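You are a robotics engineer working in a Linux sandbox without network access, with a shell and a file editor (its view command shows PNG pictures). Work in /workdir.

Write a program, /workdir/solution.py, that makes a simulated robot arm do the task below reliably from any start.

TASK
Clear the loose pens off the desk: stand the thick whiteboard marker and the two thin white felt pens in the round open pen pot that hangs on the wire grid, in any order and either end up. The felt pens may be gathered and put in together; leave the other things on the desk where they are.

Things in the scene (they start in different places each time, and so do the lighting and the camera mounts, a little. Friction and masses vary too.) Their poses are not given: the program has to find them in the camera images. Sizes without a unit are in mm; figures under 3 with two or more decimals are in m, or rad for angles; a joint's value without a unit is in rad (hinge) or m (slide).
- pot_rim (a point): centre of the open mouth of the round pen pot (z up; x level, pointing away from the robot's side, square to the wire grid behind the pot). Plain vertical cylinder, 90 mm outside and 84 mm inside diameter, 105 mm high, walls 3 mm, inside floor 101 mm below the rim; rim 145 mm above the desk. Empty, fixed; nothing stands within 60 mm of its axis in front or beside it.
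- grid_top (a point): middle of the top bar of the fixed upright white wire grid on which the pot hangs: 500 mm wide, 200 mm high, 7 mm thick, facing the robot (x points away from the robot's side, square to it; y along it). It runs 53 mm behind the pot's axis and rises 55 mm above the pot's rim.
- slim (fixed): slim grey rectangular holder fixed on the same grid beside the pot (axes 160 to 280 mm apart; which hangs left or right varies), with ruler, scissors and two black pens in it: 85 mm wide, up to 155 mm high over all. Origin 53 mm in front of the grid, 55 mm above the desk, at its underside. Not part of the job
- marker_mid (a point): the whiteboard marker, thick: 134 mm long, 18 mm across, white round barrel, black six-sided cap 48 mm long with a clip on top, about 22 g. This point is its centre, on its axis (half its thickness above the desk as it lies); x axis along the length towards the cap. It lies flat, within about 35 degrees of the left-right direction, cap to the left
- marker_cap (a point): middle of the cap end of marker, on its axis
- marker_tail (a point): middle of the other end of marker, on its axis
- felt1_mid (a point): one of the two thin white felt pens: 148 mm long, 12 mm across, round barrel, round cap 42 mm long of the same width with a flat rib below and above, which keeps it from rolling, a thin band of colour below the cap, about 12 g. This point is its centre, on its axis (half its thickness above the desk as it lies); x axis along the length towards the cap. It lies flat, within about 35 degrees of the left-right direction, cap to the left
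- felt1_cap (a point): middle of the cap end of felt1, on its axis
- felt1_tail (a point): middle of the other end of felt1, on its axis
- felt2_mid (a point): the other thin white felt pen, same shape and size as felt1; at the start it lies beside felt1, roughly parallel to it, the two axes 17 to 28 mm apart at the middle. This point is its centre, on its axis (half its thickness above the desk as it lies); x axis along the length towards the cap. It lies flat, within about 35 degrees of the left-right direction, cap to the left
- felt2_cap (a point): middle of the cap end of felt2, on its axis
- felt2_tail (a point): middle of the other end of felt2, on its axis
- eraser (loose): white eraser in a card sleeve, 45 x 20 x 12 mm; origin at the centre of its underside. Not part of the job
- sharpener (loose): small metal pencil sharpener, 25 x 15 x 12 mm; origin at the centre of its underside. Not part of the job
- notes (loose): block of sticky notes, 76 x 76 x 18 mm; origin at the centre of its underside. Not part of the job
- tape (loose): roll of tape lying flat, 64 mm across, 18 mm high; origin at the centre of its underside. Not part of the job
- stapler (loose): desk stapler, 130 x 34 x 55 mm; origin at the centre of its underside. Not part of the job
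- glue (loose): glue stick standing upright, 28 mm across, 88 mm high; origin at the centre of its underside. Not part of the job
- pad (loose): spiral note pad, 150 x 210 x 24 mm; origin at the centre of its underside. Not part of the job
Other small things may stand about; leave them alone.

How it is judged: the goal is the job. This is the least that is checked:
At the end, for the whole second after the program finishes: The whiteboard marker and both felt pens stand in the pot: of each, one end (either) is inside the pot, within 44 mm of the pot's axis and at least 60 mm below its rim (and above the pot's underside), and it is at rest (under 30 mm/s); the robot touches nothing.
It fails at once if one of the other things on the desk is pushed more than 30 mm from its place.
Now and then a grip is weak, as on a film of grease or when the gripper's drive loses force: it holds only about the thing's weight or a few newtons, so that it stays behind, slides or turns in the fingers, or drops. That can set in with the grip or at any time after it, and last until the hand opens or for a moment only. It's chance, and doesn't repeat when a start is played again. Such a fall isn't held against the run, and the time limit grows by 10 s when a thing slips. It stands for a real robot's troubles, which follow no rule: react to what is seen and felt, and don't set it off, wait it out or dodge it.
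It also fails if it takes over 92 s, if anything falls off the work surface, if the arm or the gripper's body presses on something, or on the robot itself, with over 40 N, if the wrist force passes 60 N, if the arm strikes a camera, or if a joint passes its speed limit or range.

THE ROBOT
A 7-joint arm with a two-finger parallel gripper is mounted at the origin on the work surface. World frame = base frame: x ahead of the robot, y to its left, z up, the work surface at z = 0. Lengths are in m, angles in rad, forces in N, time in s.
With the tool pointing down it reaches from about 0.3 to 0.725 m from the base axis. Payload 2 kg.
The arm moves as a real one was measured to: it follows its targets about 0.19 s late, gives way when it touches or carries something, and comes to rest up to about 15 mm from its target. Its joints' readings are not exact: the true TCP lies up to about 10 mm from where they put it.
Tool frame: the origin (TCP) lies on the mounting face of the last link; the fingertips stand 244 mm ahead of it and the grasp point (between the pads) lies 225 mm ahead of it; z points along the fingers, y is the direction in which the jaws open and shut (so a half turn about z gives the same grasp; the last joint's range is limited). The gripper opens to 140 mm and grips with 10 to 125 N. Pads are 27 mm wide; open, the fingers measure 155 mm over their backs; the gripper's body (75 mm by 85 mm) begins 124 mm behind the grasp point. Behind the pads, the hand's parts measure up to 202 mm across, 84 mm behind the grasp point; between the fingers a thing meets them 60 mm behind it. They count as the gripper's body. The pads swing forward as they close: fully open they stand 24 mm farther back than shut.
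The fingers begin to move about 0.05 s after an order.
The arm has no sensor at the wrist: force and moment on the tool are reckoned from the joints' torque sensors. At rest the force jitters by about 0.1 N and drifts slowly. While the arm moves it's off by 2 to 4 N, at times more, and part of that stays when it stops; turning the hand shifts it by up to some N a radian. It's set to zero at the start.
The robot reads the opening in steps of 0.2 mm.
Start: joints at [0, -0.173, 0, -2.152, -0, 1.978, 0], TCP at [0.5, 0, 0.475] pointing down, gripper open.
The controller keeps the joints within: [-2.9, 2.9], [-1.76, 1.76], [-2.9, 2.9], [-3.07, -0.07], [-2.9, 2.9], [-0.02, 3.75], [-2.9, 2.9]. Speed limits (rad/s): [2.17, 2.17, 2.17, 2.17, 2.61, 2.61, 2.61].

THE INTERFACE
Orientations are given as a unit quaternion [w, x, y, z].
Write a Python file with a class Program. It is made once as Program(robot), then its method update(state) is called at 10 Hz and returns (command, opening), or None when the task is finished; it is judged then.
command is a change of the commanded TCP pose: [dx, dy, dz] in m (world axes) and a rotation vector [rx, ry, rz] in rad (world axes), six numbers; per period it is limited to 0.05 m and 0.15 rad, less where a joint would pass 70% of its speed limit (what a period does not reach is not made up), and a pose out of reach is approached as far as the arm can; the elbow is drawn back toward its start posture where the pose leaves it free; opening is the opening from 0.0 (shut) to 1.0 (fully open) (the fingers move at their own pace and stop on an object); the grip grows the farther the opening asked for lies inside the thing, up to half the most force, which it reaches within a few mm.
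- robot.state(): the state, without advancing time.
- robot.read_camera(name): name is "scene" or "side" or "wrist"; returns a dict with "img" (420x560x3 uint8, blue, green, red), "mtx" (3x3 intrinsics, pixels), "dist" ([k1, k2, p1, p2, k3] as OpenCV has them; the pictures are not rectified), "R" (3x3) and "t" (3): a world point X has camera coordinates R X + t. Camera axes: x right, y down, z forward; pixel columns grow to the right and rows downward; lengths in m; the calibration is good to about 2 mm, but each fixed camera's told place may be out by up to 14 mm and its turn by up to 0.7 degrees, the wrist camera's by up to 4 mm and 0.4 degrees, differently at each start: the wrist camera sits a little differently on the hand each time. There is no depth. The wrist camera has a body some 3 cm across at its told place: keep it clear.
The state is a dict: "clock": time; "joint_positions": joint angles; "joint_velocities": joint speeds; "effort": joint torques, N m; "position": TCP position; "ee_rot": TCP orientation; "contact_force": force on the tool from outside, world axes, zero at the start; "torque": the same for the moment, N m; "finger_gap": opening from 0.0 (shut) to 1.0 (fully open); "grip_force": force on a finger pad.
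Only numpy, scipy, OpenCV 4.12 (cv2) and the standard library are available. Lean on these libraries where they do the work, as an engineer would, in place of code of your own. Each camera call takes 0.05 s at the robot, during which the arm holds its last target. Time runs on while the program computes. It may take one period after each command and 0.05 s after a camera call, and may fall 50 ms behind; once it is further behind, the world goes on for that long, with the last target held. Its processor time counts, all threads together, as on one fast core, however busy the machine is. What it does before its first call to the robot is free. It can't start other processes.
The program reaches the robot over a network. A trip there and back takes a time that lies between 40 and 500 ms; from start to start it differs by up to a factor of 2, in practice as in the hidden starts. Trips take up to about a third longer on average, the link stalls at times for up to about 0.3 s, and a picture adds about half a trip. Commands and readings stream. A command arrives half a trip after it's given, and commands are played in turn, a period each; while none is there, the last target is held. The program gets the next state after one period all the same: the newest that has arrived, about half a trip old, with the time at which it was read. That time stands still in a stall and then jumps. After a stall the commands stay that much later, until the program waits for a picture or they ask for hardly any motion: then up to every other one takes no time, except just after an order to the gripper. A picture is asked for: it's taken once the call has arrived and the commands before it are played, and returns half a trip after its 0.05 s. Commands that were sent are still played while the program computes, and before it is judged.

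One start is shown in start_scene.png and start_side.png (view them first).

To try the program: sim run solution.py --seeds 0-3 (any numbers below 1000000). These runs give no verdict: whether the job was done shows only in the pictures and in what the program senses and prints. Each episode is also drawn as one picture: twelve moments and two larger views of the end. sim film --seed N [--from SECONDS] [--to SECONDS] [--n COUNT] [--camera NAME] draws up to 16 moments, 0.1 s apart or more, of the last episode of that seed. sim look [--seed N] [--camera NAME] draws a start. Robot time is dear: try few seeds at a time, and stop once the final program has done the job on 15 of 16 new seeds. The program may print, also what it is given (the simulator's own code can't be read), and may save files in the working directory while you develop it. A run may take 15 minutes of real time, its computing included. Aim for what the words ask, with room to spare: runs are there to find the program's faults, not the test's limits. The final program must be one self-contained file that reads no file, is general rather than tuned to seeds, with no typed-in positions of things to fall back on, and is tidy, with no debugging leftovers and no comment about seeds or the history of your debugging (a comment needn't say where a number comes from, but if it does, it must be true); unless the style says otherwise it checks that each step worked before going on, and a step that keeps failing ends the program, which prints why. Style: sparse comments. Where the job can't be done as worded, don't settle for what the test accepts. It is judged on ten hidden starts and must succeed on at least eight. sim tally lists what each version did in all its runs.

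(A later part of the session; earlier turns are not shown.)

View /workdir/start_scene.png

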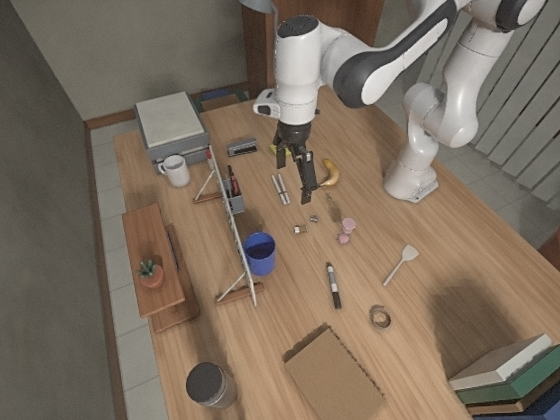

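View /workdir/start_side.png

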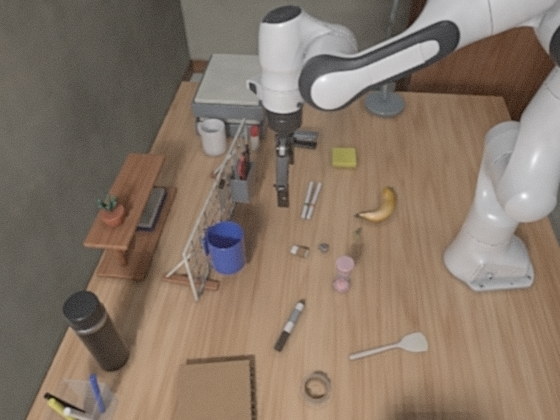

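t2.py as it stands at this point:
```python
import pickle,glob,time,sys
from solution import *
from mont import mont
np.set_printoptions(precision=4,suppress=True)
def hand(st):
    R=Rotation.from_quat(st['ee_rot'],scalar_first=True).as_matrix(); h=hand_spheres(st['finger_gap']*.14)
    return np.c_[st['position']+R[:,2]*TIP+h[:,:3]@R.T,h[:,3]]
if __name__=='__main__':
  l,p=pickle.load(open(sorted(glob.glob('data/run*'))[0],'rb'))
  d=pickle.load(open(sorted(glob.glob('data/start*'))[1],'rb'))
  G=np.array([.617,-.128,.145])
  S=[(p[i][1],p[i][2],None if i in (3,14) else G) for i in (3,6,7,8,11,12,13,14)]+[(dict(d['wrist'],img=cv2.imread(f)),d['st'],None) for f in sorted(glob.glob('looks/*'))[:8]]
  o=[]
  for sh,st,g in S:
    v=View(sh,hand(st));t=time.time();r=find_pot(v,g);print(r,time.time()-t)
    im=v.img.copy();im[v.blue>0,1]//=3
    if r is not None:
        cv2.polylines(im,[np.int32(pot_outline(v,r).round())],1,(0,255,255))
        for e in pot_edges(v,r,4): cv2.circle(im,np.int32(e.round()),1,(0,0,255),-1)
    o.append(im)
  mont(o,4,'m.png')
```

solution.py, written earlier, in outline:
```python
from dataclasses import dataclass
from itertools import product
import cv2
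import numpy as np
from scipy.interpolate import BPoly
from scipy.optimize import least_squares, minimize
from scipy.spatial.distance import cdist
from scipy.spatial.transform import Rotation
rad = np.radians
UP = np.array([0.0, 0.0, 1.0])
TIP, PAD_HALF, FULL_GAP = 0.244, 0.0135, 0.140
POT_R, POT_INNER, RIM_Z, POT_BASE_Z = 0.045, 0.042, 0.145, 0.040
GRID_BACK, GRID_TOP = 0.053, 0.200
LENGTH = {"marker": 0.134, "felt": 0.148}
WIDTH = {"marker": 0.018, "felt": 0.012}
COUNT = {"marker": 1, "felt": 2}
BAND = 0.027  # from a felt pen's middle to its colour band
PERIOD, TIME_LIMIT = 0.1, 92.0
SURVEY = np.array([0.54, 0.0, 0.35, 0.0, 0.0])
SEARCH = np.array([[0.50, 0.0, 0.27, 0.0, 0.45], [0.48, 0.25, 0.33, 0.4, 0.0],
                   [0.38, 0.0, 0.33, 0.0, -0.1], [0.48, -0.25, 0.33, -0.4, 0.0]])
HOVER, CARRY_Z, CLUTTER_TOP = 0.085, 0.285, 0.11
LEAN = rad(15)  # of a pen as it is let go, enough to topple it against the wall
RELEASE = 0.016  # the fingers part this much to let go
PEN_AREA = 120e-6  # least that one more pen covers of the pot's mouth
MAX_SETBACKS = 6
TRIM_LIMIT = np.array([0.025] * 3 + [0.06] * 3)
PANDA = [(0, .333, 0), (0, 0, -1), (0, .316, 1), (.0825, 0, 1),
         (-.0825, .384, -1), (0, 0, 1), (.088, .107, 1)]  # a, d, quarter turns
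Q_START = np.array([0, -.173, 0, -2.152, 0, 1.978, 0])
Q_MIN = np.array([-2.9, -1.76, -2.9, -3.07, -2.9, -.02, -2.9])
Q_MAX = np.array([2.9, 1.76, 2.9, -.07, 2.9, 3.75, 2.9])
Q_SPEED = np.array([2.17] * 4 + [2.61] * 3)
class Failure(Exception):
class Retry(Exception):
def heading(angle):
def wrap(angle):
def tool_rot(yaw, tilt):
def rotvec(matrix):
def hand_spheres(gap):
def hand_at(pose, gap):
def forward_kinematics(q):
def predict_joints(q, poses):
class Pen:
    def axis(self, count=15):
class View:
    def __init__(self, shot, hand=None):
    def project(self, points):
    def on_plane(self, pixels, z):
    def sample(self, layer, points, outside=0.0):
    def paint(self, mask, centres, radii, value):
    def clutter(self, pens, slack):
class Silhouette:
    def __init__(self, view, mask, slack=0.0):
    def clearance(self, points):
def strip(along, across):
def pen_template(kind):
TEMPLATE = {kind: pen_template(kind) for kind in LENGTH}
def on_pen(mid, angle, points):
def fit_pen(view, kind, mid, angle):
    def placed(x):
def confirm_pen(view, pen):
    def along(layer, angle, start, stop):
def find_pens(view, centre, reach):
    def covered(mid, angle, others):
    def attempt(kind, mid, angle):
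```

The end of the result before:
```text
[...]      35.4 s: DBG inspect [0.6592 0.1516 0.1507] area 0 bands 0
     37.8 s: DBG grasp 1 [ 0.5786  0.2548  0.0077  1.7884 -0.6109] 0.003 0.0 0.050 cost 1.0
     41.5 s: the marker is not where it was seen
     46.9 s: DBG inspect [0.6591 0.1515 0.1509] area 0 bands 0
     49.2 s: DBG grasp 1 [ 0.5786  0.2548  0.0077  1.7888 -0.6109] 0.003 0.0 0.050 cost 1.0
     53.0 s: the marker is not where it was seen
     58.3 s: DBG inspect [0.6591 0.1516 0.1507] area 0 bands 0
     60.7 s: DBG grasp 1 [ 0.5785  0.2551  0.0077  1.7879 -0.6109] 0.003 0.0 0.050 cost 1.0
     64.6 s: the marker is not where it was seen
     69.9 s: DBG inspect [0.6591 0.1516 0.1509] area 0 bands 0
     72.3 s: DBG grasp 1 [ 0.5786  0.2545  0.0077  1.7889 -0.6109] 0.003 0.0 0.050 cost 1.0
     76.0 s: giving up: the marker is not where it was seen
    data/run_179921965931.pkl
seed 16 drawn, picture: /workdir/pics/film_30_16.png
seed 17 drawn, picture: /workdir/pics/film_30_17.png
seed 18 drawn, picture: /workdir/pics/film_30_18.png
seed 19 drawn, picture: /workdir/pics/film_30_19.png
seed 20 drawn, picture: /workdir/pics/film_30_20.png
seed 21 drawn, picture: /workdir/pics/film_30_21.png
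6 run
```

```bash
cd /workdir; cat > t11.py <<'E'
from t2 import *
import solution
l,p=pickle.load(open(sys.argv[1],'rb'))
cp=solution.confirm_pen
def c(view,pen):
    r=cp(view,pen)
    if pen.score>.35 and pen.kind==sys.argv[3]:
        print('   ',pen.mid[:2],round(pen.angle,2),round(pen.score,2),r,[np.round([np.median(view.sample(view.light,on_pen(pen.mid,a,strip(np.linspace(*s,12),[-.002,0,.002])))) for s in ((-.058, -.048), (-.036, -.010), (.003, .013), (.036, .062))],2) for a in (pen.angle,pen.angle+np.pi)])
    return r
solution.confirm_pen=c
o=[]
for i in eval(sys.argv[2]):
    n,sh,st=p[i];v=View(sh,hand(st));print(i);find_pens(v,v.on_plane([[280,170]],0)[0],.45);o+=[v.img,cv2.cvtColor(np.uint8(v.grey*255),cv2.COLOR_GRAY2BGR)]
mont(o,4,'m.png')
E
python3 t11.py data/run_179921965931.pkl 5,6,7,8 marker; python3 t11.py data/run_179921912941.pkl 5,7 marker >t.txt; cp m.png m2.png;cat t.txt; python3 t11.py data/run_179921965931.pkl 5,6,7,8 marker >/dev/null
```

View /workdir/m.png

View /workdir/m2.png

```text
5
    [0.4631 0.2381] 1.5 0.52 False [array([0.29, 0.28, 0.28, 0.34], dtype=float32), array([0.35, 0.03, 0.29, 0.27], dtype=float32)]
    [0.5783 0.2427] 1.76 0.79 False [array([ 0.35,  0.01,  0.36, -0.14], dtype=float32), array([-0.13, -0.19,  0.04,  0.28], dtype=float32)]
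    [0.4366 0.2442] 1.48 0.46 False [array([0.33, 0.32, 0.29, 0.4 ], dtype=float32), array([0.39, 0.15, 0.3 , 0.32], dtype=float32)]
    [0.8405 0.1162] 1.51 0.48 False [array([0.3 , 0.29, 0.29, 0.31], dtype=float32), array([0.3 , 0.3 , 0.29, 0.29], dtype=float32)]
    [ 0.8131 -0.1203] 1.44 0.48 False [array([0.25, 0.25, 0.29, 0.31], dtype=float32), array([0.32, 0.29, 0.26, 0.24], dtype=float32)]
    [ 0.8258 -0.003 ] 1.46 0.4 False [array([0.26, 0.28, 0.24, 0.32], dtype=float32), array([0.32, 0.25, 0.26, 0.27], dtype=float32)]
    [0.7134 0.1303] 0.29 0.47 False [array([-0.83, -0.77, -0.61, -0.74], dtype=float32), array([-0.75, -0.5 , -0.7 , -0.82], dtype=float32)]
    [ 0.6951 -0.1038] 1.59 0.48 False [array([-1.27, -1.13, -0.36, -0.17], dtype=float32), array([-0.16, -0.3 , -1.09, -1.18], dtype=float32)]
    [0.6825 0.1444] 2.24 0.52 False [array([-0.37, -0.77, -0.66, -0.43], dtype=float32), array([-0.33, -0.63, -0.77, -0.45], dtype=float32)]
    [ 0.7504 -0.151 ] 0.14 0.38 False [array([-1.3 , -0.88, -0.36,  0.  ], dtype=float32), array([-0.02,  0.04, -0.85, -0.97], dtype=float32)]
    [0.6718 0.1538] 2.43 0.5 False [array([-0.55, -0.77, -0.61,  0.01], dtype=float32), array([ 0.04, -0.56, -0.65, -0.6 ], dtype=float32)]
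6
    [0.4586 0.2407] 1.43 0.5 False [array([0.19, 0.29, 0.3 , 0.14], dtype=float32), array([0.12, 0.1 , 0.28, 0.2 ], dtype=float32)]
    [0.575  0.2442] 1.79 0.8 True [array([ 0.33, -0.05,  0.35, -0.26], dtype=float32), array([-0.24, -0.32, -0.02,  0.29], dtype=float32)]
    [0.4357 0.2469] 1.47 0.54 False [array([0.26, 0.27, 0.28, 0.35], dtype=float32), array([0.35, 0.18, 0.28, 0.27], dtype=float32)]
    [0.8068 0.2714] 1.44 0.51 False [array([0.4 , 0.41, 0.39, 0.39], dtype=float32), array([0.39, 0.39, 0.41, 0.41], dtype=float32)]
    [0.7783 0.0745] 1.45 0.5 False [array([-0.04,  0.06,  0.17,  0.3 ], dtype=float32), array([ 0.3 ,  0.26,  0.08, -0.04], dtype=float32)]
    [ 0.6522 -0.1363] 1.51 0.68 False [array([-1.39, -1.37, -1.26, -0.3 ], dtype=float32), array([-0.3 , -0.29, -1.5 , -1.39], dtype=float32)]
    [0.7921 0.166 ] 1.37 0.42 False [array([0.18, 0.38, 0.4 , 0.31], dtype=float32), array([0.28, 0.4 , 0.39, 0.23], dtype=float32)]
    [ 0.6881 -0.1391] 1.81 0.5 False [array([-0.29, -0.29, -0.32, -0.32], dtype=float32), array([-0.33, -0.3 , -0.29, -0.29], dtype=float32)]
    [ 0.6531 -0.1391] 1.49 0.67 False [array([-1.32, -1.37, -1.8 , -0.3 ], dtype=float32), array([-0.3 , -0.29, -1.47, -1.37], dtype=float32)]
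    [ 0.6939 -0.1403] 1.69 0.56 False [array([-0.3 , -0.28, -0.29, -0.33], dtype=float32), array([-0.32, -0.3 , -0.25, -0.29], dtype=float32)]
    [ 0.7113 -0.1429] 1.3 0.47 False [array([-0.29, -0.55, -0.54, -0.1 ], dtype=float32), array([-0.08, -0.45, -0.64, -0.29], dtype=float32)]
7
    [0.5767 0.2438] 1.78 0.83 False [array([-0.06, -0.28,  0.29, -0.45], dtype=float32), array([-0.43, -0.48, -0.14, -0.16], dtype=float32)]
    [0.8764 0.0445] 1.54 0.52 False [array([0.45, 0.15, 0.48, 0.11], dtype=float32), array([0.06, 0.39, 0.44, 0.36], dtype=float32)]
    [0.8816 0.0236] 2.48 0.36 False [array([0.36, 0.4 , 0.4 , 0.03], dtype=float32), array([-0.28,  0.23,  0.41,  0.37], dtype=float32)]
    [0.7259 0.2139] 1.47 0.39 False [array([0.16, 0.1 , 0.12, 0.24], dtype=float32), array([0.26, 0.17, 0.09, 0.13], dtype=float32)]
    [0.7343 0.1474] 2.41 0.41 False [array([0.09, 0.11, 0.03, 0.16], dtype=float32), array([0.24, 0.08, 0.07, 0.09], dtype=float32)]
8
    [0.4634 0.2379] 1.5 0.52 False [array([0.29, 0.3 , 0.29, 0.32], dtype=float32), array([0.32, 0.05, 0.29, 0.28], dtype=float32)]
    [0.5787 0.243 ] 1.75 0.79 False [array([ 0.35,  0.01,  0.39, -0.13], dtype=float32), array([-0.12, -0.17,  0.04,  0.27], dtype=float32)]
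    [0.437  0.2442] 1.47 0.46 False [array([0.31, 0.32, 0.31, 0.4 ], dtype=float32), array([0.4 , 0.16, 0.32, 0.32], dtype=float32)]
    [ 0.8067 -0.1535] 1.51 0.47 False [array([0.3 , 0.3 , 0.31, 0.23], dtype=float32), array([0.23, 0.3 , 0.31, 0.3 ], dtype=float32)]
    [0.8324 0.0969] 1.46 0.46 False [array([0.21, 0.21, 0.23, 0.3 ], dtype=float32), array([0.32, 0.28, 0.21, 0.21], dtype=float32)]
    [ 0.8218 -0.0014] 1.47 0.4 False [array([0.29, 0.29, 0.25, 0.21], dtype=float32), array([0.22, 0.24, 0.26, 0.29], dtype=float32)]
    [ 0.6921 -0.1201] 1.48 0.5 False [array([-0.33, -1.12, -1.1 , -0.34], dtype=float32), array([-0.34, -0.56, -1.19, -0.55], dtype=float32)]
    [0.7149 0.1311] 0.3 0.46 False [array([-0.79, -0.78, -0.61, -0.77], dtype=float32), array([-0.76, -0.53, -0.7 , -0.79], dtype=float32)]
    [ 0.7117 -0.1406] 2.07 0.48 False [array([-0.71, -0.86, -1.21, -0.38], dtype=float32), array([-0.34, -1.19, -0.86, -0.72], dtype=float32)]
    [ 0.6977 -0.1101] 1.65 0.48 False [array([-1.18, -1.16, -1.39, -0.23], dtype=float32), array([-0.05, -0.37, -1.17, -0.97], dtype=float32)]
    [0.6822 0.1438] 2.22 0.54 False [array([-0.46, -0.76, -0.65, -0.43], dtype=float32), array([-0.33, -0.64, -0.77, -0.68], dtype=float32)]
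5
    [ 0.4862 -0.2293] 1.68 0.56 False [array([0.4 , 0.38, 0.24, 0.03], dtype=float32), array([0.03, 0.01, 0.33, 0.39], dtype=float32)]
    [ 0.4564 -0.2186] 1.65 0.5 False [array([0.42, 0.34, 0.1 , 0.13], dtype=float32), array([0.11, 0.05, 0.31, 0.4 ], dtype=float32)]
    [ 0.7812 -0.1213] 1.47 0.61 False [array([0.22, 0.27, 0.24, 0.36], dtype=float32), array([0.37, 0.27, 0.25, 0.21], dtype=float32)]
    [0.6309 0.0159] 0.45 0.52 False [array([-0.3 ,  0.05, -0.75, -0.53], dtype=float32), array([-0.36, -0.73,  0.37, -0.29], dtype=float32)]
    [0.8073 0.1825] 1.48 0.53 False [array([0.19, 0.24, 0.17, 0.32], dtype=float32), array([0.33, 0.22, 0.21, 0.18], dtype=float32)]
    [ 0.7893 -0.0246] 1.49 0.5 False [array([0.27, 0.26, 0.23, 0.2 ], dtype=float32), array([0.19, 0.25, 0.23, 0.28], dtype=float32)]
    [ 0.6219 -0.001 ] 0.79 0.55 False [array([-0.53, -0.43, -0.1 , -0.71], dtype=float32), array([-0.66, -0.73, -0.35, -0.48], dtype=float32)]
    [0.691  0.1444] 1.56 0.47 False [array([ 0.35, -0.3 , -1.32, -0.64], dtype=float32), array([-0.76, -0.57, -0.83,  0.32], dtype=float32)]
    [ 0.6187 -0.0044] 0.28 0.43 False [array([ 0.11, -0.45, -0.12, -0.15], dtype=float32), array([-0.28, -0.1 , -0.4 ,  0.01], dtype=float32)]
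    [0.7321 0.1948] 0.63 0.49 False [array([-0.75, -1.34, -1.21, -0.26], dtype=float32), array([-0.21, -0.17, -1.37, -0.79], dtype=float32)]
    [0.742 0.176] 1.16 0.44 False [array([-0.27, -0.71, -0.74, -0.21], dtype=float32), array([-0.3 , -0.39, -0.54, -0.35], dtype=float32)]
    [0.757  0.2127] 0.6 0.43 False [array([-1.19, -1.17, -0.28, -0.06], dtype=float32), array([-0.01, -0.18,  0.08, -1.21], dtype=float32)]
7
    [ 0.489 -0.224] 1.69 0.57 False [array([0.42, 0.41, 0.23, 0.11], dtype=float32), array([0.13, 0.05, 0.37, 0.42], dtype=float32)]
    [ 0.4571 -0.2137] 1.63 0.5 False [array([ 0.21,  0.17, -0.07,  0.11], dtype=float32), array([ 0.1 , -0.02,  0.12,  0.21], dtype=float32)]
    [0.6368 0.0244] 0.47 0.57 False [array([-0.3 ,  0.09, -0.58, -0.37], dtype=float32), array([-0.36, -0.59,  0.4 , -0.27], dtype=float32)]
    [ 0.6644 -0.0938] 2.89 0.46 False [array([-0.28, -0.28, -0.25, -0.43], dtype=float32), array([-0.44, -0.21, -0.28, -0.28], dtype=float32)]
    [0.652  0.0122] 0.07 0.43 False [array([-0.22, -0.08, -0.18,  0.13], dtype=float32), array([ 0.17, -0.14, -0.09, -0.17], dtype=float32)]
    [ 1.0574 -0.081 ] 1.37 0.4 False [array([0.47, 0.48, 0.45, 0.08], dtype=float32), array([0.01, 0.34, 0.48, 0.46], dtype=float32)]
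    [ 0.6754 -0.1541] 1.5 0.42 False [array([0.18, 0.19, 0.33, 0.13], dtype=float32), array([0.23, 0.34, 0.06, 0.19], dtype=float32)]
    [ 0.8603 -0.1101] 1.49 0.41 False [array([ 0.18,  0.14, -0.04,  0.09], dtype=float32), array([0.07, 0.1 , 0.12, 0.16], dtype=float32)]
    [0.6887 0.0708] 1.47 0.41 False [array([-0.23, -0.25,  0.01, -0.24], dtype=float32), array([-0.29,  0.06, -0.06, -0.25], dtype=float32)]
    [ 1.0594 -0.072 ] 1.53 0.42 False [array([0.46, 0.44, 0.41, 0.32], dtype=float32), array([0.31, 0.42, 0.45, 0.45], dtype=float32)]
    [ 1.0059 -0.155 ] 0.52 0.43 False [array([ 0.18, -0.03,  0.29,  0.46], dtype=float32), array([0.46, 0.44, 0.12, 0.24], dtype=float32)]
```

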